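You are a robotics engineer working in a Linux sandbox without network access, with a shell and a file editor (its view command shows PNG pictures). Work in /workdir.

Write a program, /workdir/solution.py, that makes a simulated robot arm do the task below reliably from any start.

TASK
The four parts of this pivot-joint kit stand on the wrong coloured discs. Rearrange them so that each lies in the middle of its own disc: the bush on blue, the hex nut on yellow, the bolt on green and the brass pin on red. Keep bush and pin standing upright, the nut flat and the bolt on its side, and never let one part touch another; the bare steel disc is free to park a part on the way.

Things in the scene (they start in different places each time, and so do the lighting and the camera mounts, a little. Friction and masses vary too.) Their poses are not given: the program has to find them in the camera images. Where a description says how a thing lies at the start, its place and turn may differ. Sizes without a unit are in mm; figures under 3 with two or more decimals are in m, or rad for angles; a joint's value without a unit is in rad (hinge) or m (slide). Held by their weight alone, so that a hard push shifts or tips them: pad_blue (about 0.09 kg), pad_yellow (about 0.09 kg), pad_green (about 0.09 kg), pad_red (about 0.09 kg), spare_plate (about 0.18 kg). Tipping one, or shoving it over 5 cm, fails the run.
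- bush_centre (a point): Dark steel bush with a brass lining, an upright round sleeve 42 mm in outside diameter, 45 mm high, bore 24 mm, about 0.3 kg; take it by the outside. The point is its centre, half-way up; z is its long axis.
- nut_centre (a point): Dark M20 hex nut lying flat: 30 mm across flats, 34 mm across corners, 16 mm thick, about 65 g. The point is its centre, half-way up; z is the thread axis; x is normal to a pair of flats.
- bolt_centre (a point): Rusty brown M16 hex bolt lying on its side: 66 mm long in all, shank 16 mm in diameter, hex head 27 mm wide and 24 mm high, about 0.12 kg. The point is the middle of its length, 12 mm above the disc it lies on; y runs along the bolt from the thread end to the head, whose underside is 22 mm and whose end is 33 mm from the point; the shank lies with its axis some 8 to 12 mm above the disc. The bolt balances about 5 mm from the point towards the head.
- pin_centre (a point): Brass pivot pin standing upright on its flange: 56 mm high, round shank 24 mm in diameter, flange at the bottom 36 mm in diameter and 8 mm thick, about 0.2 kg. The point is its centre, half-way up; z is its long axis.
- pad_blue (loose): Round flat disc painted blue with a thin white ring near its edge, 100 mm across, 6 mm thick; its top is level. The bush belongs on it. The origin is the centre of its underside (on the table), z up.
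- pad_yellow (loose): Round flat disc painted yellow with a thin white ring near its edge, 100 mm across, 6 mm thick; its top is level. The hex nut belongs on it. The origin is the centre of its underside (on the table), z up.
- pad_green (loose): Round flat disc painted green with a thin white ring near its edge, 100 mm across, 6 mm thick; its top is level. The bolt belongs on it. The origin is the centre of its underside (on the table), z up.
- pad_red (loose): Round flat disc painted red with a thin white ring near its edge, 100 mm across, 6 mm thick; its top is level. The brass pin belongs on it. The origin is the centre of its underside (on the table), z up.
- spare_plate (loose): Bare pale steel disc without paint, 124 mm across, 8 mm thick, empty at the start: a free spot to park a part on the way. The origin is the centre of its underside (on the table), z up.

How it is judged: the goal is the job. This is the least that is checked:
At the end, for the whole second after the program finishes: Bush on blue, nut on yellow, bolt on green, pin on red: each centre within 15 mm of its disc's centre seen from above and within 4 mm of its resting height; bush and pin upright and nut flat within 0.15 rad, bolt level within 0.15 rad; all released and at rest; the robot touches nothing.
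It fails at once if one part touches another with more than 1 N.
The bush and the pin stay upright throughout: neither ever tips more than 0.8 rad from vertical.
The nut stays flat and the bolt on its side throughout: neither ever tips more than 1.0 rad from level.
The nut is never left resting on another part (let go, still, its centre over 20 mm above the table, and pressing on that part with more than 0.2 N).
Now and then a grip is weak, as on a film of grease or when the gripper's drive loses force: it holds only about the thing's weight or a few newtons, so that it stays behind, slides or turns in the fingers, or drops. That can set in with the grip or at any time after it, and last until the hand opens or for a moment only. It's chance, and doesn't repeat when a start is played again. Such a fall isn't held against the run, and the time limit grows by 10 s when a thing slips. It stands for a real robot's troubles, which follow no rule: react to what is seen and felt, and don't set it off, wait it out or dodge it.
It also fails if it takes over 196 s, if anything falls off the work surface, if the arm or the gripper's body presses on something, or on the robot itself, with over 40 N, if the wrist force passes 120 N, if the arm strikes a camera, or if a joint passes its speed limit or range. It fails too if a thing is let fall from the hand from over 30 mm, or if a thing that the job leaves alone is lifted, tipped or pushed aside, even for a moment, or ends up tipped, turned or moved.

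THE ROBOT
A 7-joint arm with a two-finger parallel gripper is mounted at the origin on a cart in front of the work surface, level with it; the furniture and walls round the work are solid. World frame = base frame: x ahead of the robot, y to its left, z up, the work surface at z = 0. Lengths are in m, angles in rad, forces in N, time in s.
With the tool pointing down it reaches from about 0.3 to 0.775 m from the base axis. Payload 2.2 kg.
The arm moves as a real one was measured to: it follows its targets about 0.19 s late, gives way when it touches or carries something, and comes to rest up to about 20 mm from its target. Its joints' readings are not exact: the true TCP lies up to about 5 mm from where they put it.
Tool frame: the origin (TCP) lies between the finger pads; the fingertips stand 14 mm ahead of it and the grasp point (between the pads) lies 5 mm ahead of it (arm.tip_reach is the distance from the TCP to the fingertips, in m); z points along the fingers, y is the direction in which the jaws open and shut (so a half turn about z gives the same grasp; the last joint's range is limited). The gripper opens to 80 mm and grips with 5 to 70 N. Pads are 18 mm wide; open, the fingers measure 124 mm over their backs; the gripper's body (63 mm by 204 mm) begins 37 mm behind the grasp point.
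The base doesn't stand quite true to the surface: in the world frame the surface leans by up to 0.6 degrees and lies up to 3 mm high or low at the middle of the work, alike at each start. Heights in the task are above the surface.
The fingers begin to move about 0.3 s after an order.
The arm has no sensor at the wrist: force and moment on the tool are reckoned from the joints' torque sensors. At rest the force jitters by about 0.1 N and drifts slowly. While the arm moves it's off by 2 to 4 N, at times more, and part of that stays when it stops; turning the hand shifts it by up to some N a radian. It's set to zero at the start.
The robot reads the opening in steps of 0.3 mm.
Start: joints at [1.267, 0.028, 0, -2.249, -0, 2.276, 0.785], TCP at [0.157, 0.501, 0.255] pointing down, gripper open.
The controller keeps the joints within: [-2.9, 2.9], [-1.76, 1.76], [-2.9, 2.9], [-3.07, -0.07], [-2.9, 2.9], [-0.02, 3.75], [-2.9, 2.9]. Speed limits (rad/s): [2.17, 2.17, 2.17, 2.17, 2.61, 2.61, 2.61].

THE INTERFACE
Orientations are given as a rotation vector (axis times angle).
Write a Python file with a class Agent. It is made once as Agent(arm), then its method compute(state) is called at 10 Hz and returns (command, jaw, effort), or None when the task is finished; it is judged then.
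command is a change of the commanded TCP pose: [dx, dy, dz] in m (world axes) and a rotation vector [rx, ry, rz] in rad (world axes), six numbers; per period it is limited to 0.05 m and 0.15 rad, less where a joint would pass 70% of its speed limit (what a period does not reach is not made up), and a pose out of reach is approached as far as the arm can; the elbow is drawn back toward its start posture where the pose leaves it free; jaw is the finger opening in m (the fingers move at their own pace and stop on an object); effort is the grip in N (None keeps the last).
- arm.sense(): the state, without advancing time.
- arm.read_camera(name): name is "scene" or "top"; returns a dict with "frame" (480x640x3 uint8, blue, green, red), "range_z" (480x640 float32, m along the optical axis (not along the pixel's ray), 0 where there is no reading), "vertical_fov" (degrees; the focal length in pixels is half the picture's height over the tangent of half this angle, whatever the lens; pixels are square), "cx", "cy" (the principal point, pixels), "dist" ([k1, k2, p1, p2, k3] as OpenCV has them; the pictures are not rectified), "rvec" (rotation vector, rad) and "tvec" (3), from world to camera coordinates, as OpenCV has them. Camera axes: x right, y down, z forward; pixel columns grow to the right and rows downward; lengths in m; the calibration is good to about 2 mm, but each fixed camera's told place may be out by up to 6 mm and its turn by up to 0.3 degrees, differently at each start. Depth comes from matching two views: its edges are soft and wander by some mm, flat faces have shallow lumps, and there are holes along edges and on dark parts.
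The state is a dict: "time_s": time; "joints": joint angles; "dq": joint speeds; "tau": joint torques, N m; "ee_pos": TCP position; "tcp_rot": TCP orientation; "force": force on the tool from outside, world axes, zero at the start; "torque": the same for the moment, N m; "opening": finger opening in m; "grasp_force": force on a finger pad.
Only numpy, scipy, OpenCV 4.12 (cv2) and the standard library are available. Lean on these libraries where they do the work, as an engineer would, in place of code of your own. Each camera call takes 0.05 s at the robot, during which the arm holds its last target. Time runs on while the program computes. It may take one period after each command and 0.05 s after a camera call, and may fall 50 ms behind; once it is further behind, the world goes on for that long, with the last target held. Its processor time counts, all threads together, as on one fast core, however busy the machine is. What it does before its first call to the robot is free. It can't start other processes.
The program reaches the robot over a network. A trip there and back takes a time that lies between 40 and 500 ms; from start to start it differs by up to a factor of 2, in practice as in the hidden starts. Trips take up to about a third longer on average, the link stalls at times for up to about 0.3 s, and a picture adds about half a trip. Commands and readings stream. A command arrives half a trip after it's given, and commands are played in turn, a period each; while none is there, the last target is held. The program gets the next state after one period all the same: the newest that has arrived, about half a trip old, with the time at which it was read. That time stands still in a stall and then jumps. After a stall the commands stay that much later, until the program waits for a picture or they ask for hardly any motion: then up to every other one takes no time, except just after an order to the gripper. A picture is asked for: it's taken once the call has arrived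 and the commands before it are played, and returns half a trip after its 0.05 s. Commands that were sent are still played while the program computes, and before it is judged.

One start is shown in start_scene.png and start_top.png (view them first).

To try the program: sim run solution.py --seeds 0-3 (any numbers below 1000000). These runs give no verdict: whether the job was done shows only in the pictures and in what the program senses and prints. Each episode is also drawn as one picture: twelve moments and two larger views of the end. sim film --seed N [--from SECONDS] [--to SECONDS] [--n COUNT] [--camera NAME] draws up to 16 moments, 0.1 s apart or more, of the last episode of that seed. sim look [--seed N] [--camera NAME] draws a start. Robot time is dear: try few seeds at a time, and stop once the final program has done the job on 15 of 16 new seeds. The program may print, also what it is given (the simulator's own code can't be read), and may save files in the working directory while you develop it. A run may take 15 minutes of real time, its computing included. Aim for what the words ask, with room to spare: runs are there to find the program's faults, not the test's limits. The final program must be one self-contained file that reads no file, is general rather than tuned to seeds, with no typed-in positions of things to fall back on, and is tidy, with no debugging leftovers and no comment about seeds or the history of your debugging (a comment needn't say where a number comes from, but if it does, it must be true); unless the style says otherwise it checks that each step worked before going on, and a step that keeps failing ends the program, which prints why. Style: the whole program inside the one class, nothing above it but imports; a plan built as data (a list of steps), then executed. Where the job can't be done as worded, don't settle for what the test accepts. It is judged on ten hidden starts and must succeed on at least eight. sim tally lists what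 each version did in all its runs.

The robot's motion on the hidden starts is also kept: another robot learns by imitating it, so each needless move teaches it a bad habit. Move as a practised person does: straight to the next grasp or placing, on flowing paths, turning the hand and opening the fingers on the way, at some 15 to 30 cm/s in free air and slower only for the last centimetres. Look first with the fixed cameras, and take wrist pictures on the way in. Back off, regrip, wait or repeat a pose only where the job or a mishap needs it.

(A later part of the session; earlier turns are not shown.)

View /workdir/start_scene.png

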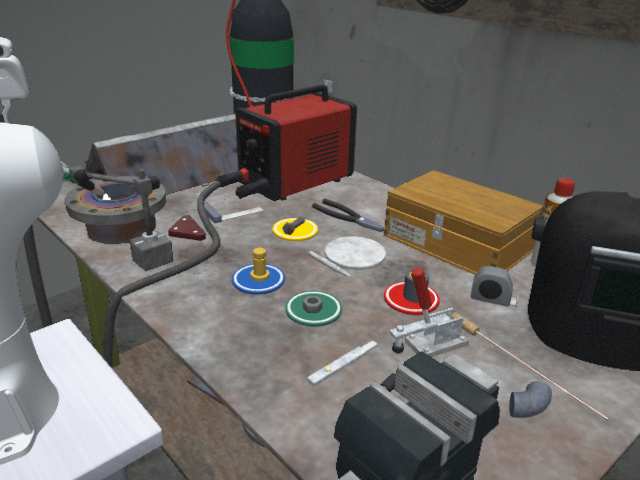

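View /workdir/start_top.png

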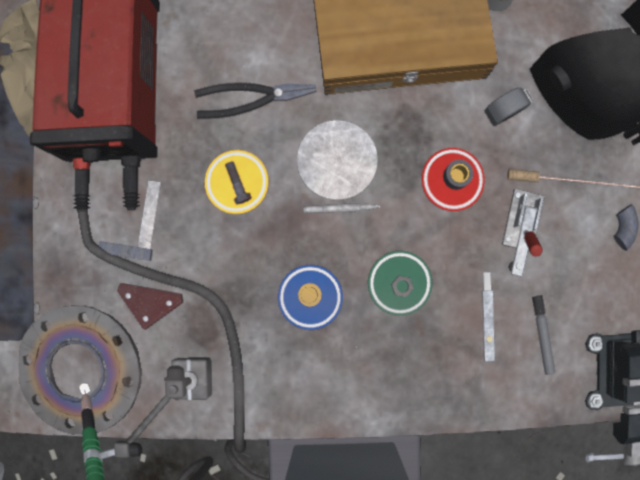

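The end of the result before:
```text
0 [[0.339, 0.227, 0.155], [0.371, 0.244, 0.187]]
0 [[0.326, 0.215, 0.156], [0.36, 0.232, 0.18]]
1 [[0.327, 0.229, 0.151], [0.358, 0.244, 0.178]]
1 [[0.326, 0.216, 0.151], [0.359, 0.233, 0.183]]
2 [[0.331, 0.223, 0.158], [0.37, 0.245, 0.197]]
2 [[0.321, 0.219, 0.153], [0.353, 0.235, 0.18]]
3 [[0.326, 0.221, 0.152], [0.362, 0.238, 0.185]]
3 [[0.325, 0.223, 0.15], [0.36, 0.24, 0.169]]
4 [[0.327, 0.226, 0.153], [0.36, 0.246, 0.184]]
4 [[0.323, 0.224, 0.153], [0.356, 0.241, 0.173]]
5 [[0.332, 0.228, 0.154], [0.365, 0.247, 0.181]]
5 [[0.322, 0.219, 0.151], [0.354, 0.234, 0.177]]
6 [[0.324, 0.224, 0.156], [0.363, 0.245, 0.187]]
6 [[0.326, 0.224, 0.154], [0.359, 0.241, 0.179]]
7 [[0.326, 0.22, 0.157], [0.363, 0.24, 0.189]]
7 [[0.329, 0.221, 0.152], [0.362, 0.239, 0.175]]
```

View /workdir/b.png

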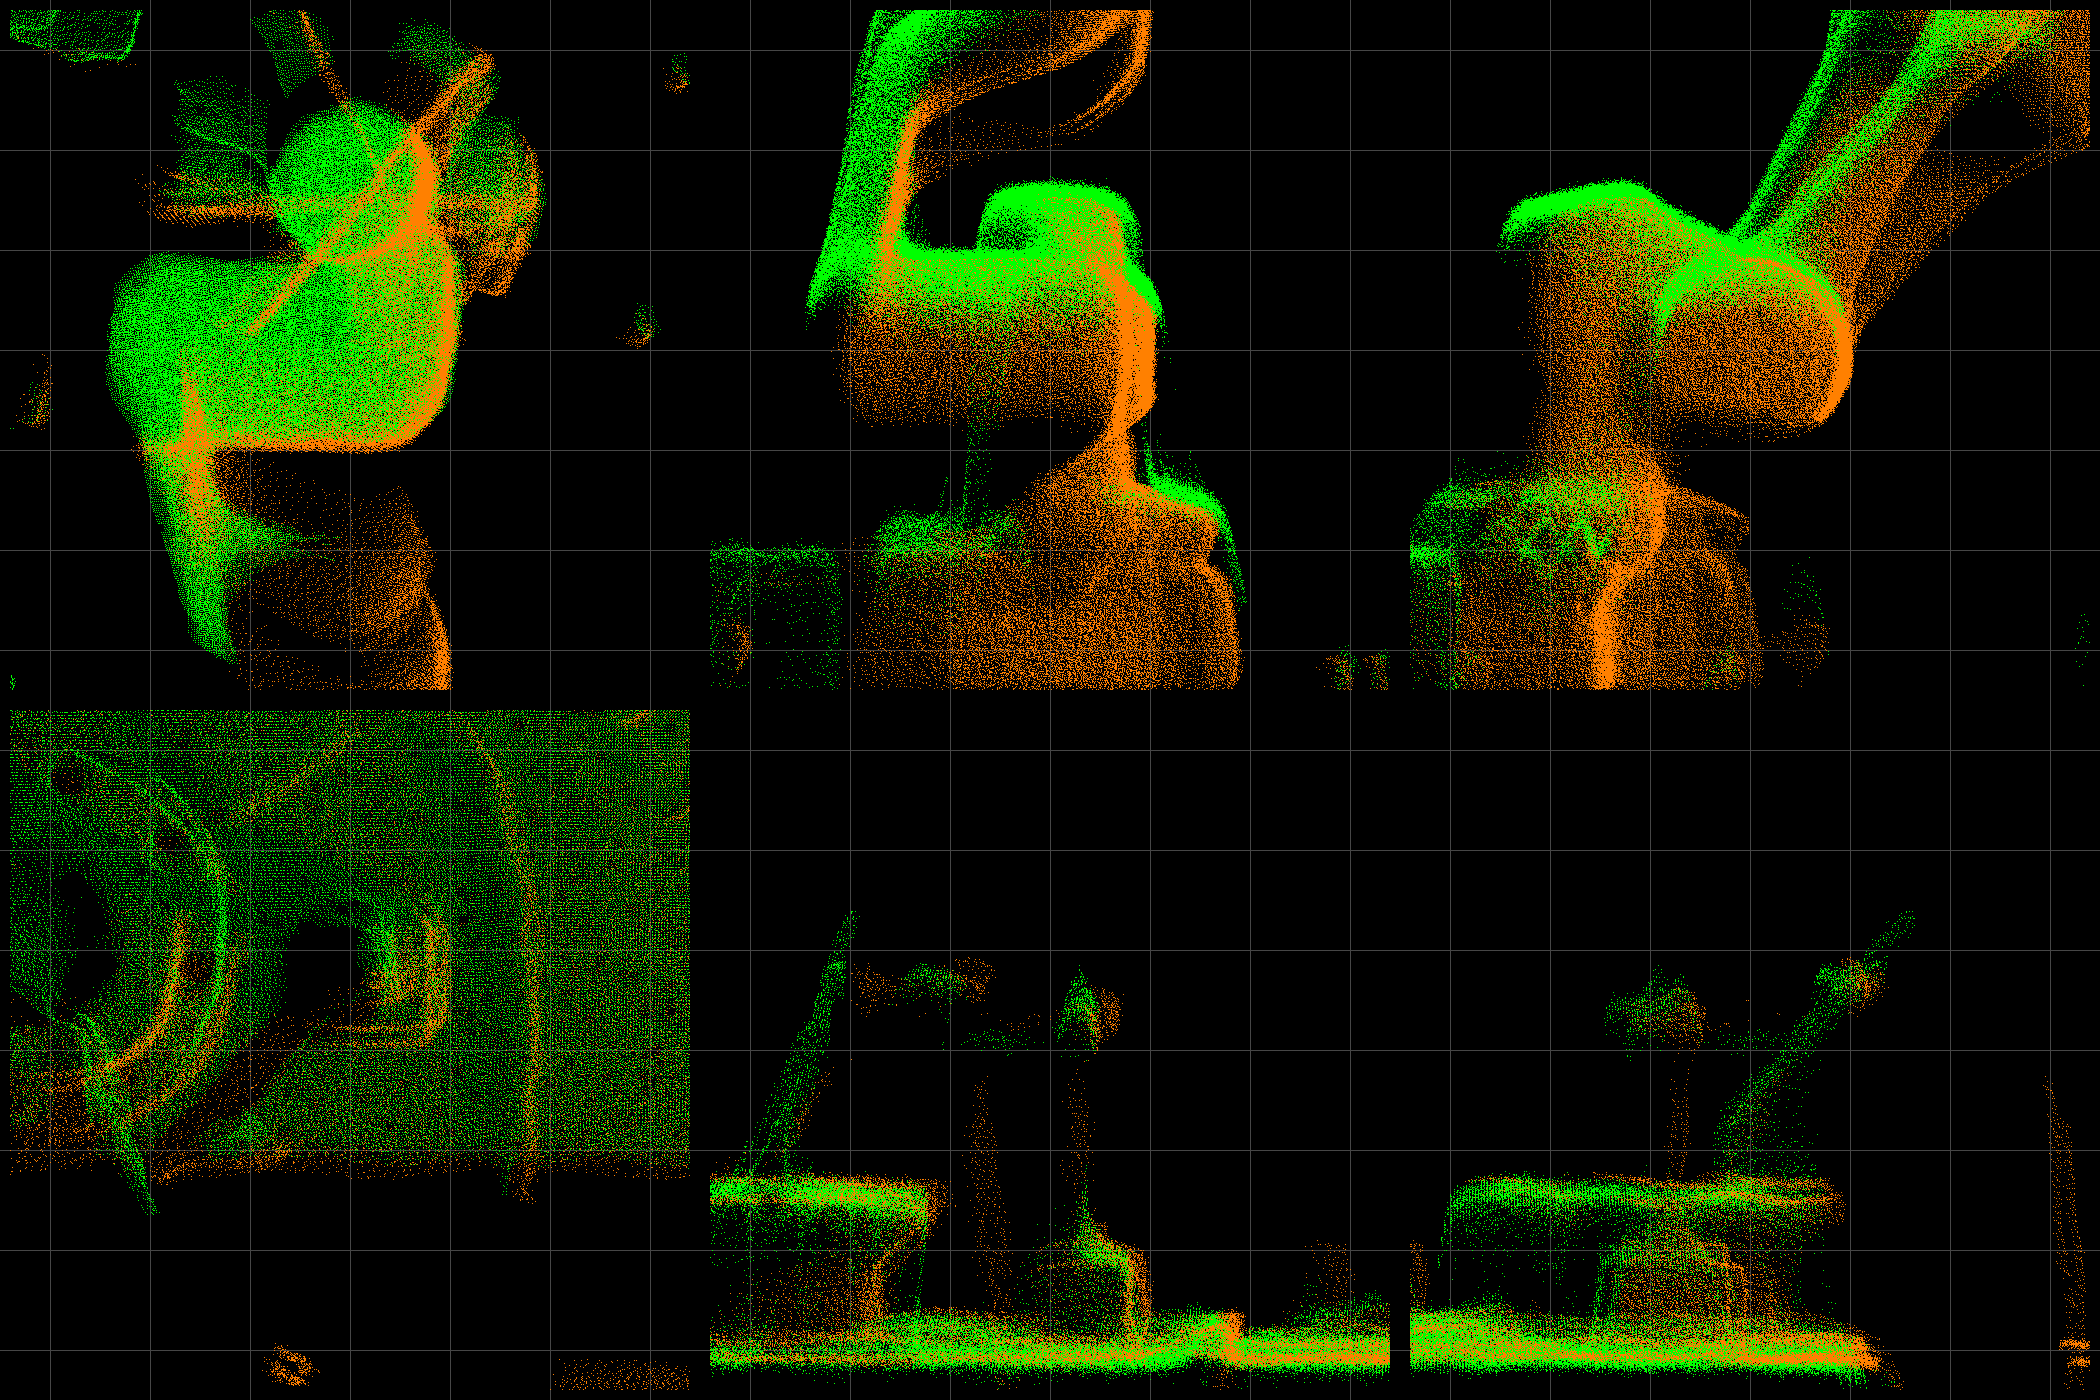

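```bash
cd /workdir; cat > solution.py <<'E'
import itertools

import cv2
import numpy as np
from scipy.optimize import linear_sum_assignment
from scipy.spatial.transform import Rotation


class Agent:
    """Sorts the four parts of the pivot-joint kit onto their own discs.

    The top camera gives the discs, the parts and the clutter. From these a plan, a list
    of steps, is built and then executed. Each step checks its result; after a mishap the
    robot looks again and plans anew. Places are kept as the camera sees them; the shift
    between camera and arm is measured on the round cap on top of the wrist.
    A hand pose is [x, y, z, yaw] with the tool pointing down.
    """

    class Mishap(Exception):
        """A step did not work."""

    # width: between the jaws; radius: of the footprint; tip: fingertip height over the
    # part's underside when gripped; period: turn after which the grasp is the same.
    PARTS = {
        "bush": dict(home="blue", width=0.042, height=0.045, radius=0.021, tip=0.019,
                     weight=2.9, period=None),
        "nut": dict(home="yellow", width=0.030, height=0.016, radius=0.017, tip=0.004,
                    weight=0.6, period=np.pi / 3),
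        "bolt": dict(home="green", width=0.016, height=0.024, radius=0.036, tip=0.0035,
                     weight=1.2, period=np.pi),
        "pin": dict(home="red", width=0.024, height=0.056, radius=0.018, tip=0.026,
                    weight=2.0, period=None),
    }
    BOLT_BALANCE = 0.005
    HUES = {"blue": 109, "yellow": 24, "green": 74, "red": 0}
    PAD = dict(radius=0.050, top=0.006)
    SPARE = dict(radius=0.062, top=0.008)
    CAP = dict(radius=0.0335, height=0.280, back=0.0)

    PERIOD = 0.1
    SPEED, CLIMB, LANDING, CREEP, TURN = 0.28, 0.18, 0.04, 0.012, 1.15
    GRIP = 45.0
    CENTRED = 0.008
    MAX_TRIES = 4

    # Per joint: link length, offset and twist (modified Denavit-Hartenberg).
    LINKS = [(0, 0.333, 0), (0, 0, -np.pi / 2), (0, 0.316, np.pi / 2), (0.0825, 0, np.pi / 2),
             (-0.0825, 0.384, -np.pi / 2), (0, 0, np.pi / 2), (0.088, 0.2056, np.pi / 2)]
    # The arm as springs with dry friction, matched to its motion in free air.
    JOINT_SPRING = np.diag([37.0, 27.0, 46.0, 23.0, 32.0, 23.0, 9.0])
    TOOL_SPRING = np.diag([400.0, 400.0, 400.0, 4.6, 4.6, 4.6])
    FRICTION = np.array([0.40, 0.70, 0.40, 0.90, 0.35, 0.79, 0.26])
    TORQUE_BIAS = np.array([0, -0.49, 0, -0.38, 0, -0.30, 0])
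    DEAD_WEIGHT = 2.7

    def __init__(self, arm):
        cv2.setNumThreads(1)
        self.arm = arm
        self.state = None
        self.discs, self.parts = {}, {}
        self.first_photo = self.table = self.clutter = None
        self.shifts = []
        self.pose = self.target = None
        self.trail = []
        self.trim = np.zeros(3)
        self.sliding = np.zeros(7)
        self.jaw = 0.08
        self.load = 0.0
        self.handled = None
        self.commands = self.run()

    def compute(self, state):
        self.state = state
        return next(self.commands, None)

    # ---------------------------------------------------------------- plan

    def run(self):
        """Executes the plan; a mishap puts a fresh look in place of what was left of it."""
        ahead = Rotation.from_rotvec(self.state["tcp_rot"]).apply([1, 0, 0])
        self.pose = np.r_[self.state["ee_pos"], self.bearing(ahead)]
        self.target = self.as_twist(self.pose) + self.give(np.zeros(4)) / 2
        plan, failures = [("survey",)], []
        while plan:
            step = plan.pop(0)
            try:
                plan += (yield from getattr(self, "step_" + step[0])(*step[1:])) or []
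            except self.Mishap as mishap:
                print(f"{self.state['time_s']:.1f} s, {' '.join(step)}: {mishap}")
                failures.append(step)
                if failures.count(step) >= self.MAX_TRIES:
                    print(f"Giving up: '{' '.join(step)}' failed {self.MAX_TRIES} times.")
                    return
                plan = [("recover",) if self.parts else ("survey",)]
        print(f"Done after {self.state['time_s']:.1f} s; seen off centre:",
              ", ".join(f"{n} {1e3 * self.off_centre(n):.1f} mm" for n in self.PARTS))

    def build_plan(self):
        """The steps that finish the job in the fewest moves, by the shortest way."""
        def effort(moves):
            where = {name: part["xy"] for name, part in self.parts.items()}
            way = [self.pose[:2]]
            for name, disc in moves:
                way += [where[name], self.discs[disc]["xy"]]
                where[name] = way[-1]
            return len(moves), np.linalg.norm(np.diff(way, axis=0), axis=1).sum()

        waiting = {n: self.discs_blocked(n) for n in self.PARTS
                   if self.off_centre(n) > self.CENTRED}
        moves = min(self.orders(waiting, set()), key=effort, default=None)
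        if moves is None:
            raise self.Mishap("no disc is free to move a part to")
        plan = []
        for name, disc in moves:
            plan += [("reach", name, disc), ("grip", name), ("carry", name, disc),
                     ("release", name)]
        return plan + [("inspect",)] if plan else []

    def orders(self, waiting, parked):
        """Yields each workable list of (part, disc); waiting: the discs each part blocks."""
        def free(disc, name):
            return all(disc not in discs for other, discs in waiting.items() if other != name)

        if not waiting:
            yield []
        ready = [n for n in waiting if free(self.PARTS[n]["home"], n)]
        for name in ready:
            for rest in self.orders({n: d for n, d in waiting.items() if n != name}, parked):
                yield [(name, self.PARTS[name]["home"])] + rest
        for name in waiting:
            if not ready and name not in parked and free("spare", name):
                for rest in self.orders({**waiting, name: {"spare"}}, parked | {name}):
                    yield [(name, "spare")] + rest

    def discs_blocked(self, name):
        room = self.PARTS[name]["radius"] + 0.06
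        return {key for key, disc in self.discs.items()
                if np.linalg.norm(disc["xy"] - self.parts[name]["xy"]) < room}

    def off_centre(self, name):
        return np.linalg.norm(self.parts[name]["xy"] - self.discs[self.PARTS[name]["home"]]["xy"])

    # ---------------------------------------------------------------- steps

    def step_survey(self):
        """Finds table, discs, parts and clutter, and returns the plan."""
        yield self.command(self.pose)
        photo = self.first_photo = self.take_photo()
        cloud = self.point_cloud(photo)
        self.table = self.fit_table(cloud)
        self.discs = self.find_discs(photo)
        self.clutter = self.find_clutter(cloud)
        self.parts = self.identify_parts(photo)
        return self.build_plan()

    def step_reach(self, name, disc):
        """Brings the open fingers down around a part."""
        yaw = self.grasp_yaw(name, disc)
        ignore = {name, self.handled}
        above = self.height_over(name) + 0.015
        if not self.shifts:
            hover = self.grasp_pose(name, self.parts[name]["xy"], yaw)
            hover[2] = above
            path = self.route(hover, above + 0.03, self.opening_for(name), ignore, margin=0.055)
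            yield from self.follow(path, self.opening_for(name))
            yield from self.wait(0.3)
            if not self.measure_shift(self.take_photo()):
                raise self.Mishap("the camera does not find the wrist")
        goal = self.grasp_pose(name, self.parts[name]["xy"], yaw)
        path = self.route(goal, above, self.opening_for(name), ignore, gentle=True)
        touched = yield from self.follow(path, self.opening_for(name))
        self.handled = name
        if touched and self.state["ee_pos"][2] > goal[2] + 0.007:
            raise self.Mishap("the fingers met something on the way down")
        if not (yield from self.wait(2.0, lambda: self.near(goal, 0.003, 0.008))):
            raise self.Mishap("the hand did not arrive")

    def step_grip(self, name):
        """Shuts the fingers, and takes a picture while they move."""
        self.jaw = 0.0
        yield self.command(self.pose)
        self.glance()
        self.parts[name]["seen"] = False
        firm = yield from self.wait(1.5, self.grips_firmly)
        if not firm and self.holds(name):
            print(f"{self.state['time_s']:.1f} s, grip {name}: weak, gripping anew")
            yield from self.open_fingers(name)
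            self.jaw = 0.0
            firm = yield from self.wait(2.0, self.grips_firmly)
        if not (firm and self.holds(name)):
            found = f"{1e3 * self.state['opening']:.0f} mm, {self.state['grasp_force']:.0f} N"
            yield from self.open_fingers(name)
            raise self.Mishap(f"no proper grip ({found})")

    def step_carry(self, name, disc):
        """Carries a part low, around the others, and lowers it until it stands on a disc."""
        part, xy = self.parts[name], self.discs[disc]["xy"]
        yaws, costs = self.yaw_costs(name, xy, self.pose)
        turn = yaws[costs.argmin()] - self.pose[3]
        goal = self.grasp_pose(name, xy, self.pose[3] + turn, turn)
        goal[2] += (self.state["ee_pos"][2] - self.grasp_pose(name, part["xy"], 0.0)[2]).clip(0)
        path = self.route(goal, goal[2] + 0.02, self.PARTS[name]["width"], {name},
                          gentle=True, carried=name)
        self.load = self.PARTS[name]["weight"]
        touched = yield from self.follow(path, carried=name)
        self.load = 0.0
        if not self.holds(name):
            part["xy"] = self.state["ee_pos"][:2] + self.shift()
            raise self.Mishap("the part slipped from the fingers")
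        part.update(xy=xy, yaw=part["yaw"] + turn)
        if not touched:
            yield from self.open_fingers(name)
            raise self.Mishap("the disc was not felt under the part")

    def step_release(self, name):
        """Opens the fingers, and takes a picture while they move."""
        self.jaw = self.opening_for(name)
        yield self.command(self.pose, steer=False)
        self.glance()
        if not (yield from self.open_fingers(name)):
            raise self.Mishap("the fingers did not open")

    def step_inspect(self):
        """Takes the hand away and checks that every part lies in the middle of its disc."""
        yield from self.uncover(0.045)
        self.update_parts(self.take_photo(), list(self.PARTS))
        for name, part in self.parts.items():
            if not part["seen"] or self.off_centre(name) > self.CENTRED:
                raise self.Mishap(f"the {name} is not seen in the middle of its disc")

    def step_recover(self):
        """Finds the parts again, from a second viewpoint if need be, and returns a new plan."""
        if self.handled:
            self.parts[self.handled]["seen"] = False
        for room in (0.06, 0.16):
            yield from self.uncover(room)
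            photo = self.take_photo()
            for disc in self.discs.values():
                if self.in_view(photo, disc["xy"], disc["radius"]):
                    disc["xy"] = self.centre_disc(photo, disc, 0.02)
            self.update_parts(photo, list(self.PARTS))
            missing = [name for name, part in self.parts.items()
                       if not part["seen"] and not self.search(photo, name)]
            if not missing:
                return self.build_plan()
        raise self.Mishap(f"the {missing[0]} is out of sight or has fallen over")

    # ---------------------------------------------------------------- hand

    def opening_for(self, name):
        return min(0.08, self.PARTS[name]["width"] + 0.034)

    def holds(self, name):
        return abs(self.state["opening"] - self.PARTS[name]["width"]) < 0.006

    def grips_firmly(self):
        return self.state["grasp_force"] > 0.6 * self.GRIP

    def open_fingers(self, name):
        self.jaw = self.opening_for(name)
        free = min(self.state["opening"], self.jaw - 0.01) + 0.003
        return (yield from self.wait(2.0, lambda: self.state["opening"] > free, steer=False))

    def uncover(self, room):
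        """Goes to the nearest pose that leaves the camera a view of the unseen parts."""
        spots = [part["xy"] for part in self.parts.values() if not part["seen"]]
        twist = self.pose[3] - self.bearing(self.pose)
        poses = np.array([[r * np.cos(a), r * np.sin(a), z, a + twist]
                          for r in np.arange(0.34, 0.71, 0.03)
                          for a in np.arange(-0.8, 0.81, 0.05) for z in (0.13, 0.29)])
        hidden = np.maximum(room - self.view_room(poses, spots), 0)
        cost = np.linalg.norm(poses[:, :3] - self.pose[:3], axis=1) + 20 * hidden
        points = self.obstacles(set())
        goal = next(pose for pose in poses[np.argsort(cost)]
                    if self.gaps(pose[None], points, 0.08).min() > 0.03)
        yield from self.follow(self.route(goal, goal[2], 0.08, {self.handled}))
        yield from self.wait(0.2)
        self.handled = None

    # ---------------------------------------------------------------- geometry

    @staticmethod
    def bearing(xy):
        return np.arctan2(xy[..., 1], xy[..., 0])

    @staticmethod
    def turned(xy, angle):
        xy = np.asarray(xy)
        c, s = np.cos(angle), np.sin(angle)
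        return np.stack([c * xy[..., 0] - s * xy[..., 1], s * xy[..., 0] + c * xy[..., 1]], -1)

    def shift(self):
        """Where the camera sees a point, less where the arm has it."""
        return np.mean(self.shifts, axis=0) if self.shifts else np.zeros(2)

    def support(self, xy):
        """Height over the table of what a part at xy stands on."""
        return sum(disc["top"] * (np.linalg.norm(xy - disc["xy"], axis=-1) < disc["radius"])
                   for disc in self.discs.values())

    def floor(self, xy):
        """World height of that support. Depth is trusted for the table's lean only."""
        middle = np.mean([disc["xy"] for disc in self.discs.values()], axis=0)
        return self.support(xy) + (xy - middle) @ self.table[:2]

    def height_over(self, name):
        """TCP height at which the fingertips are level with the top of a part."""
        return self.floor(self.parts[name]["xy"]) + self.PARTS[name]["height"] + self.arm.tip_reach

    def grasp_pose(self, name, xy, yaw, turn=0.0):
        """The hand pose on a part that lies at xy, turned by turn from how it lies now."""
        z = self.floor(xy) + self.PARTS[name]["tip"] + self.arm.tip_reach
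        if name == "bolt":
            xy = xy + self.turned([0, self.BOLT_BALANCE], self.parts[name]["yaw"] + turn)
        return np.r_[xy - self.shift(), z, yaw]

    def obstacles(self, ignore):
        """Points on top of the clutter and of the parts, where the arm has them."""
        points = [self.clutter]
        for name, part in self.parts.items():
            if name not in ignore:
                rim = self.turned(self.model(name)[0][:, :2], part["yaw"]) + part["xy"]
                top = self.support(part["xy"]) + self.PARTS[name]["height"]
                points.append(np.c_[rim, np.full(len(rim), top)][::2])
        return np.vstack(points) - np.r_[self.shift(), 0]

    def gaps(self, poses, points, opening):
        """Distance, per pose and point, from hand and wrist to the column under the point."""
        def box(x, y, z):
            outside = np.sqrt(x.clip(0) ** 2 + y.clip(0) ** 2 + z.clip(0) ** 2)
            return outside + np.maximum(np.maximum(x, y), z).clip(None, 0)

        poses = poses.astype(np.float32)[:, None]
        offset = points.astype(np.float32) - poses[..., :3]
        up = -offset[..., 2]
        x, y = np.moveaxis(abs(self.turned(offset, -poses[..., 3])), -1, 0)
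        out, left = np.moveaxis(self.turned(offset, -self.bearing(poses)), -1, 0)
        fingers = box(x - 0.011, y - opening / 2 - 0.022, up - self.arm.tip_reach)
        body = box(x - 0.032, y - 0.102, up + 0.032)
        flange = box(x, y, up + 0.14) - 0.046
        wrist = box(abs(out + 0.088), abs(left - 0.035) - 0.052, up + 0.205) - 0.049
        return np.minimum(np.minimum(fingers, body), np.minimum(flange, wrist))

    def view_room(self, poses, spots):
        """Per pose, how far the arm stays from the camera's lines of sight to the spots."""
        hand = [(0, side, 0.08, 0.045) for side in (-0.07, 0.07)]
        arm = [(0, 0, 0.12, 0.05), (0, 0, 0.27, 0.045), (-0.09, -0.01, 0.21, 0.06),
               (-0.09, 0.08, 0.21, 0.06), (-0.18, 0.04, 0.32, 0.085), (-0.28, 0, 0.42, 0.085)]
        eye, room = self.first_photo["eye"], np.ones(len(poses))
        for balls, angle in ((hand, poses[:, 3]), (arm, self.bearing(poses))):
            for (x, y, z, radius), spot in itertools.product(balls, spots):
                centre = np.c_[poses[:, :2] + self.turned([x, y], angle), poses[:, 2] + z]
                ray = np.r_[spot, 0] - eye
                off = np.linalg.norm(np.cross(centre - eye, ray), axis=1) / np.linalg.norm(ray)
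                room = np.minimum(room, off - radius)
        return room

    def yaw_costs(self, name, xy, start, period=None):
        """The hand's possible yaws at xy, and the cost of each in turning and in tightness."""
        ahead = self.bearing(xy)
        straight = ahead + start[3] - self.bearing(start)
        if period:
            yaws = self.parts[name]["yaw"] % period + period * np.arange(-4, 5)
        else:
            yaws = straight + 0.15 * np.arange(-11, 12)
        yaws = yaws[(yaws - ahead > -1.8) & (yaws - ahead < 2.6)]
        points = self.obstacles({name})
        points = points[np.linalg.norm(points[:, :2] - xy, axis=1) < 0.15]
        poses = np.tile(self.grasp_pose(name, xy, 0.0), (len(yaws), 1))
        poses[:, 3] = yaws
        gap = self.gaps(poses, points, self.opening_for(name)).min(axis=1, initial=0.03)
        tightness = ((0.03 - gap) / 0.01) ** 2
        return yaws, abs(yaws - straight) + 0.2 * abs(yaws - ahead) + tightness

    def grasp_yaw(self, name, disc):
        """The yaw that is best for taking a part and for setting it down after."""
        xy = self.parts[name]["xy"]
        yaws, costs = self.yaw_costs(name, xy, self.pose, self.PARTS[name]["period"])
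        after = [self.yaw_costs(name, self.discs[disc]["xy"], np.r_[xy, 0, yaw])[1].min()
                 for yaw in yaws]
        return yaws[np.argmin(costs + 1.2 * np.array(after))]

    # ---------------------------------------------------------------- paths

    def route(self, goal, arrive, opening, ignore, gentle=False, carried=None, margin=0.022):
        """The most direct arch to goal that keeps clear of everything.

        The hand rises straight until it is clear of the part last handled, and comes
        straight down from the height arrive. No part is carried over another.
        """
        start = self.pose
        leave = self.height_over(self.handled) + 0.002 if self.handled else start[2]
        lowest = max(start[2], goal[2])
        if np.linalg.norm(goal[:2] - start[:2]) > 0.03 or self.handled:
            lowest = max(lowest, leave + 0.015 * bool(self.handled), arrive + 0.02 * gentle)
        points = self.obstacles(ignore)
        line = np.linspace(start[:2], goal[:2], 6)[:, None]
        points = points[np.linalg.norm(points[:, :2] - line, axis=2).min(axis=0) < 0.28]
        needed = np.minimum(self.gaps(np.array([start, goal]), points, opening).min(0) - 0.005,
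                            margin)
        shapes = itertools.product(np.arange(0, 0.17, 0.02), np.arange(-3, 4) * 0.03, (0, 0.4, 0.9))
        best, least = None, np.inf
        for lift, bow, late in sorted(shapes, key=lambda s: s[0] + 0.9 * abs(s[1]) + 0.1 * s[2]):
            path = self.arch(goal, leave, lowest + lift, arrive, bow, late, gentle)
            lack = self.overflight(path, carried) if carried else 0.0
            if lack < least:
                lack += 10 * (needed - self.gaps(path, points, opening)).max(initial=0)
            if lack < least:
                best, least = path, lack
            if least == 0:
                break
        if least > 0.1:
            raise self.Mishap("there is no clear way")
        return best

    def overflight(self, path, carried):
        """By how much a carried part comes too near the others, seen from above."""
        lack = 0.0
        for name, part in self.parts.items():
            if name != carried:
                apart = np.linalg.norm(path[:, :2] + self.shift() - part["xy"], axis=1)
                room = self.PARTS[name]["radius"] + self.PARTS[carried]["radius"] + 0.02
                lack = max(lack, min(room, apart[0], apart[-1]) - apart.min())
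        return lack

    def arch(self, goal, leave, cruise, arrive, bow, late, gentle):
        """Poses, one a period, of a rise, a crossing and a descent that flow into each other."""
        fine = 5
        tick = self.PERIOD / fine

        def stroke(duration, ramp):
            speed = np.convolve(np.ones(1 + int(duration / tick)),
                                np.sin(np.linspace(0, np.pi, int(ramp / tick))))
            return np.cumsum(speed) / speed.sum()

        start = self.pose
        way = goal - start
        length = np.linalg.norm(way[:2])
        rise, fall = cruise - start[2], cruise - goal[2]
        last = min(0.012, fall) * gentle
        up = stroke(rise / self.CLIMB, 0.4)
        across = stroke(max(np.hypot(length, 2.5 * bow) / self.SPEED, abs(way[3]) / self.TURN),
                        0.6 if length > 0.03 else 0.3)
        down = stroke((fall - last) / self.CLIMB, 0.5)
        land = stroke(last / self.LANDING, 0.2)
        t_across = np.searchsorted(start[2] + rise * up, leave) + late / tick * (rise > 0.08)
        t_down = t_across + len(across) - np.searchsorted((fall - last) * down, cruise - arrive)
        t_down = max(t_down + late / tick, 0.7 * len(up) * (rise > 0))
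        t_land = t_down + len(down) - 0.3 / tick
        end = max(len(up), t_across + len(across),
                  (fall > 0) * max(t_down + len(down), t_land + len(land)))
        times = np.arange(fine, end + fine, fine)
        up, across, down, land = (
            np.interp(times - begin, np.arange(len(share)), share)
            for begin, share in ((0, up), (t_across, across), (t_down, down), (t_land, land)))
        path = start + across[:, None] * way
        side = self.turned([0, bow], self.bearing(way))
        path[:, :2] += np.outer(4 * across * (1 - across), side)
        path[:, 2] = start[2] + rise * up - (fall - last) * down - last * land
        return path

    # ---------------------------------------------------------------- control

    def follow(self, path, opening=None, carried=None):
        """Plays a path, and tells whether it ended on a touch from below.

        A carried part is lowered on past the path's end until it is felt to stand.
        """
        goal, forces, step = path[-1], [], np.zeros(4)
        clear = self.height_over(self.handled) - 0.02 if self.handled else 0.0
        if carried:
            depths = np.arange(1, 21) * self.CREEP * self.PERIOD
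            path = np.vstack([path, goal - np.outer(depths, [0, 0, 1, 0])])
        for pose in path:
            if carried and not self.holds(carried):
                for share in (0.6, 0.25):
                    yield self.command(self.pose + share * step * [1, 1, step[2] > 0, 1])
                return False
            if opening and pose[2] > clear:
                self.jaw = opening
            height, push = self.state["ee_pos"][2], self.state["force"][2]
            landing = pose[2] < self.pose[2] and self.near(goal, 0.015, 0.08)
            due = landing and carried and height < goal[2] + 0.004
            if landing and forces and push - np.median(forces[-10:]) > (2.5 if due else 6.0):
                self.pose = np.r_[goal[:2], height, goal[3]]
                self.trail = []
                return True
            if not due:
                forces.append(push)
            step = pose - self.pose
            yield self.command(pose, steer=not due)
        return False

    def wait(self, seconds, done=lambda: False, steer=True):
        """Holds the pose until done() or for so long; returns done()."""
        for _ in range(round(seconds / self.PERIOD)):
            if done():
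                break
            yield self.command(self.pose, steer)
        return done()

    def near(self, goal, aside, above):
        off = self.state["ee_pos"] - goal[:3]
        return np.linalg.norm(off[:2]) < aside and off[2] < above

    @staticmethod
    def as_twist(pose):
        return np.r_[pose[:3], 0, 0, pose[3]]

    def command(self, pose, steer=True):
        """The command that takes the hand to pose.

        The readings are some periods old, so only what lies outside the stretch of path
        they may belong to counts as an error to be trimmed out.
        """
        self.trail = self.trail[-8:] + [np.r_[pose[:3], self.trim]]
        if steer and len(self.trail) == 9:
            past, seen = np.array(self.trail[:-3]), self.state["ee_pos"]
            error = seen.clip(past[:, :3].min(axis=0), past[:, :3].max(axis=0)) - seen
            wanted = np.where(error != 0, past[3, 3:] + error, 0.7 * self.trim)
            self.trim = (self.trim + (0.3 * (wanted - self.trim)).clip(-0.001, 0.001))
            self.trim = self.trim.clip(-0.02, 0.02)
        target = self.as_twist(pose) + self.give(pose - self.pose) + np.r_[self.trim, 0, 0, 0]
        change = target - self.target
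        change /= max(1, np.linalg.norm(change[:3]) / 0.045, np.linalg.norm(change[3:]) / 0.14)
        self.pose, self.target = pose, self.target + change
        return change, self.jaw, self.GRIP

    def give(self, step):
        """How far the target must lead the hand to make up for friction and load."""
        frame, axes, origins = np.eye(4), [], []
        for (a, d, twist), angle in zip(self.LINKS, self.state["joints"]):
            c, s, ct, st = np.cos(angle), np.sin(angle), np.cos(twist), np.sin(twist)
            frame = frame @ [[c, -s, 0, a], [s * ct, c * ct, -st, -st * d],
                             [s * st, c * st, ct, ct * d], [0, 0, 0, 1]]
            axes.append(frame[:3, 2])
            origins.append(frame[:3, 3])
        jacobian = np.hstack([np.cross(axes, origins[-1] - np.array(origins)), axes]).T
        turns = np.linalg.pinv(jacobian) @ self.as_twist(step)
        self.sliding = (self.sliding + (turns / 0.006).clip(-1, 1)).clip(-1, 1)
        torque = (self.FRICTION * self.sliding + self.TORQUE_BIAS
                  + jacobian[2] * (self.DEAD_WEIGHT + self.load))
        spring = self.JOINT_SPRING + jacobian.T @ self.TOOL_SPRING @ jacobian
        return jacobian @ np.linalg.solve(spring, torque)

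    # ---------------------------------------------------------------- camera

    def take_photo(self):
        photo = dict(self.arm.read_camera("top"))
        focal = photo["frame"].shape[0] / 2 / np.tan(np.radians(photo["vertical_fov"]) / 2)
        photo["lens"] = np.array([[focal, 0, photo["cx"]], [0, focal, photo["cy"]], [0, 0, 1]])
        photo["turn"] = Rotation.from_rotvec(photo["rvec"]).as_matrix()
        photo["eye"] = -photo["turn"].T @ photo["tvec"]
        return photo

    @staticmethod
    def point_cloud(photo):
        depth = cv2.medianBlur(photo["range_z"], 3)
        rows, cols = 2 * np.array(np.nonzero(depth[::2, ::2]))
        rays = cv2.undistortPoints(np.c_[cols, rows].astype(float)[:, None], photo["lens"],
                                   photo["dist"])[:, 0]
        points = np.c_[rays, np.ones(len(rays))] * depth[rows, cols, None]
        return (points - photo["tvec"]) @ photo["turn"]

    @staticmethod
    def fit_table(cloud):
        """(a, b, c) of the table's plane z = a x + b y + c within the arm's reach."""
        cloud = cloud[abs(np.hypot(cloud[:, 0], cloud[:, 1]) - 0.55) < 0.25][::3]
        terms, plane = np.c_[cloud[:, :2], np.ones(len(cloud))], np.zeros(3)
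        for band in (0.025, 0.01, 0.006, 0.005):
            flat = abs(terms @ plane - cloud[:, 2]) < band
            plane = np.linalg.lstsq(terms[flat], cloud[flat, 2], rcond=None)[0]
        return plane

    def find_clutter(self, cloud):
        """The highest point in each square centimetre of what stands beside the discs."""
        points = np.c_[cloud[:, :2], cloud[:, 2] - cloud[:, :2] @ self.table[:2] - self.table[2]]
        points = points[(points[:, 2] > 0.013) & (points[:, 2] < 0.27)]
        points = points[self.support(points[:, :2]) == 0]
        points = points[np.argsort(-points[:, 2])]
        cells = np.round(points[:, :2] / 0.01) @ [1000, 1]
        return points[np.unique(cells, return_index=True)[1]]

    def plan_view(self, photo, centre, z, half, step):
        """Colour, height over the table and place of the cells of a level grid around centre."""
        cells = round(half / step)
        turn, eye = photo["turn"], photo["eye"]
        corner = turn @ np.r_[centre - cells * step, z] + photo["tvec"]
        to_camera = np.c_[turn[:, 1] * step, turn[:, 0] * step, corner]
        maps = cv2.initUndistortRectifyMap(photo["lens"], photo["dist"], np.linalg.inv(to_camera),
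                                           np.eye(3), (2 * cells + 1,) * 2, cv2.CV_32FC1)
        colour = cv2.remap(photo["frame"], *maps, cv2.INTER_CUBIC)
        depth = cv2.remap(photo["range_z"], *maps, cv2.INTER_NEAREST)
        xy = centre + step * np.moveaxis(np.mgrid[-cells:cells + 1, -cells:cells + 1], 0, -1)
        along = depth / ((xy - eye[:2]) @ turn[2, :2] + (z - eye[2]) * turn[2, 2])
        height = eye[2] + along * (z - eye[2]) - xy @ self.table[:2] - self.table[2]
        return colour, np.where(depth > 0, height, np.nan), xy

    def in_view(self, photo, xy, radius):
        _, height, grid = self.plan_view(photo, xy, 0.01, radius, 0.003)
        height = height[np.linalg.norm(grid - xy, axis=2) < radius]
        return np.mean(height > 0.085) < 0.01 and np.mean(np.isnan(height)) < 0.2

    def ring(self, radius, z, count=24):
        """Rows of [x, y, z, direction of the normal] around a circle."""
        angles = np.arange(count) * 2 * np.pi / count
        return np.c_[self.turned([radius, 0], angles), np.full(count, z), angles]

    def model(self, name):
        """A part seen from above: its edges (rows as in ring) and spots of known height."""
        if name == "bush":
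            edges = [self.ring(0.021, 0.045), self.ring(0.021, 0.0), self.ring(0.0145, 0.045)]
            spots = [self.ring(0.016, 0.043, 8), self.ring(0.034, 0.0, 8)]
        elif name == "pin":
            edges = [self.ring(0.018, 0.006), self.ring(0.012, 0.056)]
            spots = [self.ring(0.005, 0.055, 8), self.ring(0.028, 0.0, 8)]
        elif name == "nut":
            edges = [[*self.turned([0.015, y], a), 0.012, a] for a in np.arange(6) * np.pi / 3
                     for y in np.linspace(-0.007, 0.007, 5)] + [self.ring(0.009, 0.012, 12)]
            spots = [self.ring(0.012, 0.012, 8), self.ring(0.027, 0.0, 8)]
        else:
            edges = [[x, y, 0.011, 0] for x in (-0.008, 0.008)
                     for y in np.linspace(-0.03, 0.018, 10)]
            edges += [[x, y, 0.012, 0] for x in (-0.0135, 0.0135) for y in (0.025, 0.03)]
            edges += [[x, -0.033, 0.01, np.pi / 2] for x in np.linspace(-0.005, 0.005, 4)]
            edges += [[x, 0.033, 0.014, np.pi / 2] for x in np.linspace(-0.01, 0.01, 6)]
            edges += [[x, 0.022, 0.012, np.pi / 2] for x in (-0.0115, 0.0115)]
            spots = [[x, y, 0.017 * (x == 0), 0] for x in (-0.019, 0, 0.019)
                     for y in (-0.026, -0.014, -0.002, 0.01)]
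            spots += [[x, 0.027, 0.021, 0] for x in (-0.006, 0, 0.006)]
        return np.vstack(edges), np.vstack(spots)

    def match(self, photo, model, centre, z, reach, step, yaws=(0.0,), allowed=None):
        """The place within reach of centre, and the yaw, at which a model fits best."""
        edges, spots = model
        lean = (centre - photo["eye"][:2]) / (photo["eye"][2] - z - 0.04)
        cells, border = round(reach / step), round((abs(edges[:, :2]).max() + 0.03) / step)
        colour, height, xy = self.plan_view(photo, centre, z, (cells + border) * step, step)
        colour = cv2.GaussianBlur(colour.astype(np.float32), (0, 0), max(0.0007 / step, 0.6))
        dx, dy = (cv2.Sobel(colour, -1, *order, scale=1 / (8e3 * step))
                  for order in ((0, 1), (1, 0)))
        xx, yy, mixed = (np.einsum("ijk,ijk->ij", a, b) for a, b in ((dx, dx), (dy, dy), (dx, dy)))
        normals = self.turned([1, 0], np.arange(12) * np.pi / 12).astype(np.float32)
        slopes = [np.sqrt(np.sqrt(c * c * xx + 2 * c * s * mixed + s * s * yy + 0.03 * (xx + yy)))
                  for c, s in normals]
        edginess = [slopes[k] - slopes[k - 6] for k in range(12)]
        errors = {level: np.nan_to_num(abs(height - self.support(xy) - level).clip(0, 0.04),
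                                       nan=0.008).astype(np.float32)
                  for level in {spot[2] for spot in spots}}
        size = 2 * cells + 1
        xy = xy[border:border + size, border:border + size]
        barred = 0 if allowed is None else 100 * ~allowed(xy)

        def mean_at(images, rows, yaw):
            total = np.zeros((size, size), np.float32)
            if images:
                offsets = self.turned(rows[:, :2], yaw) + np.outer(rows[:, 2], lean)
                for image, (i, j) in zip(images, np.rint(offsets / step).astype(int) + border):
                    total += image[i:i + size, j:j + size]
            return total / max(len(images), 1)

        fits = []
        for yaw in yaws:
            facing = np.rint((edges[:, 3] + yaw) * 12 / np.pi).astype(int) % 12
            edge = mean_at([edginess[k] for k in facing], edges, yaw)
            misfit = mean_at([errors[spot[2]] for spot in spots], spots, yaw)
            score = edge - 200 * np.maximum(misfit, 0.004) - barred
            at = np.unravel_index(score.argmax(), score.shape)
            fits.append(dict(xy=xy[at], yaw=yaw, score=score[at], edge=edge[at], misfit=misfit[at]))
        return max(fits, key=lambda fit: fit["score"])

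    def find_discs(self, photo):
        """Each disc is the best round patch of its colour in front of the robot."""
        step = 0.004
        colour, _, xy = self.plan_view(photo, np.array([0.5, 0.0]), self.PAD["top"], 0.45, step)
        hue, saturation, _ = cv2.split(cv2.cvtColor(colour, cv2.COLOR_BGR2HSV).astype(np.float32))
        images = {name: (abs((hue - own + 90) % 180 - 90) < 15) & (saturation > 65)
                  for name, own in self.HUES.items()}
        images["spare"] = colour.min(axis=2) * (saturation < 50) / np.percentile(colour, 75)
        radii = step * np.hypot(*np.mgrid[-20:21, -20:21])
        reachable = abs(np.linalg.norm(xy, axis=2) - 0.55) < 0.25
        discs = {}
        for name, image in images.items():
            disc = dict(self.SPARE if name == "spare" else self.PAD)
            inside = (radii > 0.024) & (radii < disc["radius"] - 0.008)
            outside = abs(radii - disc["radius"] - 0.006) < 0.005
            response = reachable * cv2.filter2D(image.astype(np.float32), -1,
                                                inside / inside.sum() - outside / outside.sum())
            if response.max() < 0.2:
                raise self.Mishap(f"the {name} disc is not to be seen")
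            disc["xy"] = xy[np.unravel_index(response.argmax(), response.shape)]
            disc["xy"] = self.centre_disc(photo, disc, 0.01)
            discs[name] = disc
        return discs

    def centre_disc(self, photo, disc, reach):
        """Fits a disc's rim and, if it is painted, the inner edge of its white ring."""
        radii = [disc["radius"]] + [0.043] * (disc["radius"] == self.PAD["radius"])
        edges = np.vstack([self.ring(radius, 0.0, 48) for radius in radii])
        return self.match(photo, (edges, []), disc["xy"], disc["top"], reach, 0.001)["xy"]

    def rough_fit(self, photo, name, centre, reach, allowed=None):
        span = {"nut": np.pi / 3, "bolt": 2 * np.pi}.get(name, 0.1)
        return self.match(photo, self.model(name), centre, self.PAD["top"], reach, 0.0015,
                          np.arange(0, span, np.pi / 18), allowed)

    def fine_fit(self, photo, name, rough):
        turns = np.linspace(-0.15, 0.15, 11) if self.PARTS[name]["period"] else np.zeros(1)
        fit = self.match(photo, self.model(name), rough["xy"], self.floor(rough["xy"]), 0.003,
                         0.0006, rough["yaw"] + turns)
        return dict(fit, seen=fit["edge"] > 0.7 and fit["misfit"] < 0.009)

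    def identify_parts(self, photo):
        """Deals the four parts out to the four painted discs by how well they fit there."""
        fits = [[self.rough_fit(photo, name, self.discs[disc]["xy"], 0.024) for disc in self.HUES]
                for name in self.PARTS]
        _, places = linear_sum_assignment([[-fit["score"] for fit in row] for row in fits])
        parts = {name: self.fine_fit(photo, name, row[place])
                 for name, row, place in zip(self.PARTS, fits, places)}
        for name, part in parts.items():
            if not part["seen"]:
                raise self.Mishap(f"the {name} is not to be seen on any disc")
        return parts

    def update_parts(self, photo, names):
        """Measures anew those of the named parts that the arm does not hide."""
        for name in names:
            part = self.parts[name]
            if self.in_view(photo, part["xy"], 0.038):
                fit = self.fine_fit(photo, name, self.rough_fit(photo, name, part["xy"], 0.024))
                part.update(fit if fit["seen"] else {"seen": False})

    def search(self, photo, name):
        """Looks for a lost part on the discs and wherever the picture has changed."""
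        centre, reach = self.parts[name]["xy"], 0.21

        def allowed(xy):
            now, before = (self.plan_view(p, centre, 0.02, reach, 2 * reach / (len(xy) - 1))[0]
                           for p in (photo, self.first_photo))
            changed = cv2.blur(cv2.absdiff(now, before).max(axis=2), (19, 19)) > 8
            apart = [np.linalg.norm(xy - part["xy"], axis=2) > 0.025
                     for part in self.parts.values() if part["seen"]]
            return np.all([changed | (self.support(xy) > 0)] + apart, axis=0)

        rough = self.rough_fit(photo, name, centre, reach, allowed)
        fit = self.fine_fit(photo, name, self.rough_fit(photo, name, rough["xy"], 0.012))
        if fit["seen"]:
            self.parts[name].update(fit)
        return fit["seen"]

    def measure_shift(self, photo):
        """Compares the wrist's cap in the picture with where the joints put it."""
        state = self.arm.sense()
        tool = Rotation.from_rotvec(state["tcp_rot"])
        cap = state["ee_pos"] - tool.apply([0, 0, self.CAP["height"]])
        xy = cap[:2] - self.turned([self.CAP["back"], 0], self.bearing(cap))
        edges = self.ring(self.CAP["radius"], 0.0, 48)
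        edges[:, 2] = -0.2 * self.turned(edges[:, :2], -self.bearing(cap))[:, 0]
        fit = self.match(photo, (edges, []), xy, cap[2], 0.02, 0.0007)
        if fit["edge"] > 2.0:
            self.shifts.append(fit["xy"] - xy)
        return fit["edge"] > 2.0

    def glance(self):
        """Checks on the parts that were set down and have not been seen since."""
        unseen = [name for name, part in self.parts.items()
                  if not part["seen"] and name != self.handled]
        if unseen:
            self.update_parts(self.take_photo(), unseen)
E
cat > off.py <<'E'
from u import *
import time,sys
from solution import Agent
class Arm:
    tip_reach=.0136
    def __init__(s,c,st): s.c=c; s.st=st
    def read_camera(s,n): return s.c
    def sense(s): return s.st
def draw(a,ph,n,p,disc=None):
    z=a.floor(p['xy']); im,_,_=a.plan_view(ph,p['xy'],z,.065,.0005); im=im.copy()
    e=a.model(n)[0]; lean=(p['xy']-ph['eye'][:2])/1.31
    for q in (a.turned(e[:,:2],p['yaw'])+np.outer(e[:,2],lean))/.0005+130: cv2.circle(im,(round(q[1]),round(q[0])),1,(255,0,255),-1)
    for d in a.discs.values():
        for q in (a.ring(d['radius'],0)[:,:2]+d['xy']-p['xy'])/.0005+130: cv2.circle(im,(round(q[1]),round(q[0])),1,(255,255,0),-1)
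    cv2.putText(im,'%s %.1f %.1f'%(n,p['edge'],p['misfit']*1e3),(2,14),0,.5,(255,255,255)); return im
if __name__=='__main__':
  rows=[]
  for k in range(8):
    d=load(k); res=[]
    for c in d['top']:
        a=Agent(Arm(c,d['st'])); a.compute(d['st']); t=time.process_time(); a.compute(d['st']); t=time.process_time()-t
        res.append([np.r_[p['xy']*1e3,p['yaw']*100] for p in a.parts.values()])
    print(k,'%.2fs'%t,np.ptp(res,axis=0).max(0).round(1),{n:x['xy'].round(3).tolist() for n,x in a.discs.items()},[s[1:] for s in a.build_plan() if s[0]=='carry'],len(a.clutter))
    rows.append(np.hstack([draw(a,a.first_photo,n,p) for n,p in a.parts.items()]))
  cv2.imwrite('a.png',np.vstack([np.hstack(rows[i:i+2]) for i in range(0,8,2)]))
  log,pics=pickle.load(open('data/id.pkl','rb'))
  for n,st,c,s in pics[1:]:
    a.arm=Arm(c,st); print(a.measure_shift(a.take_photo()),st['ee_pos'].round(2),(a.shifts[-1]*1e3).round(1))
  W=cloud(pics[4][3]).reshape(-1,3); W=W[(W[:,1]>.28)&(W[:,1]<.45)&(W[:,2]>.1)]
  for x in np.arange(0,.3,.03):
    q=W[abs(W[:,0]-x)<.015]
    if len(q): print(q[q[:,2].argmax()].round(3))
E
OMP_NUM_THREADS=1 python3 off.py
```

View /workdir/a.png

```text
0 0.35s [0.6 0.6 0. ] {'blue': [0.697, -0.004], 'yellow': [0.668, 0.191], 'green': [0.499, -0.071], 'red': [0.483, 0.125], 'spare': [0.35, 0.441]} [('bush', 'spare'), ('pin', 'red'), ('bush', 'blue'), ('bolt', 'spare'), ('nut', 'yellow'), ('bolt', 'green')] 2108
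1 0.32s [1.2 0.6 3. ] {'blue': [0.465, -0.027], 'yellow': [0.638, 0.189], 'green': [0.61, -0.115], 'red': [0.43, 0.107], 'spare': [0.343, 0.438]} [('nut', 'spare'), ('pin', 'red'), ('bush', 'blue'), ('bolt', 'green'), ('nut', 'yellow')] 1953
2 0.39s [0.6 0.9 3. ] {'blue': [0.449, 0.105], 'yellow': [0.622, 0.038], 'green': [0.624, 0.169], 'red': [0.657, -0.137], 'spare': [0.46, -0.143]} [('pin', 'spare'), ('bush', 'blue'), ('bolt', 'green'), ('nut', 'yellow'), ('pin', 'red')] 2135
3 0.27s [0.6 1.2 0. ] {'blue': [0.648, 0.154], 'yellow': [0.495, -0.135], 'green': [0.649, -0.164], 'red': [0.69, -0.014], 'spare': [0.512, 0.108]} [('bolt', 'spare'), ('bush', 'blue'), ('bolt', 'green'), ('nut', 'spare'), ('pin', 'red'), ('nut', 'yellow')] 2172
4 0.29s [0.6 0.3 0. ] {'blue': [0.441, 0.107], 'yellow': [0.642, 0.064], 'green': [0.663, 0.2], 'red': [0.489, -0.037], 'spare': [0.345, 0.438]} [('bolt', 'spare'), ('bush', 'blue'), ('bolt', 'green'), ('pin', 'spare'), ('nut', 'yellow'), ('pin', 'red')] 2128
5 0.32s [1.  0.3 0. ] {'blue': [0.669, -0.163], 'yellow': [0.505, 0.087], 'green': [0.496, -0.04], 'red': [0.652, 0.063], 'spare': [0.352, 0.431]} [('bolt', 'spare'), ('nut', 'yellow'), ('bolt', 'green'), ('bush', 'spare'), ('pin', 'red'), ('bush', 'blue')] 2186
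6 0.35s [0.6 0.3 3. ] {'blue': [0.62, -0.176], 'yellow': [0.485, 0.124], 'green': [0.684, 0.021], 'red': [0.662, 0.156], 'spare': [0.348, 0.425]} [('pin', 'spare'), ('nut', 'yellow'), ('pin', 'red'), ('bush', 'spare'), ('bolt', 'green'), ('bush', 'blue')] 2030
7 0.33s [0.6 0.6 0. ] {'blue': [0.509, -0.051], 'yellow': [0.641, 0.187], 'green': [0.659, 0.052], 'red': [0.668, -0.089], 'spare': [0.446, 0.091]} [('pin', 'spare'), ('nut', 'yellow'), ('pin', 'red'), ('bush', 'spare'), ('bolt', 'green'), ('bush', 'blue')] 1879
True [0.48 0.1  0.1 ] [-0.7 -4.9]
True [0.66 0.16 0.1 ] [-1.4 -4.2]
True [ 0.66 -0.    0.09] [-1.4 -3.5]
True [ 0.63 -0.15  0.09] [-0.7 -3.5]
True [ 0.48 -0.08  0.1 ] [-0.7 -4.2]
True [0.65 0.12 0.1 ] [-0.7 -4.2]
True [ 0.5 -0.1  0.1] [-0.7 -4.2]
[0.162 0.326 0.245]
[0.166 0.33  0.245]
[0.205 0.364 0.294]
[0.226 0.355 0.195]
[0.266 0.4   0.347]
```

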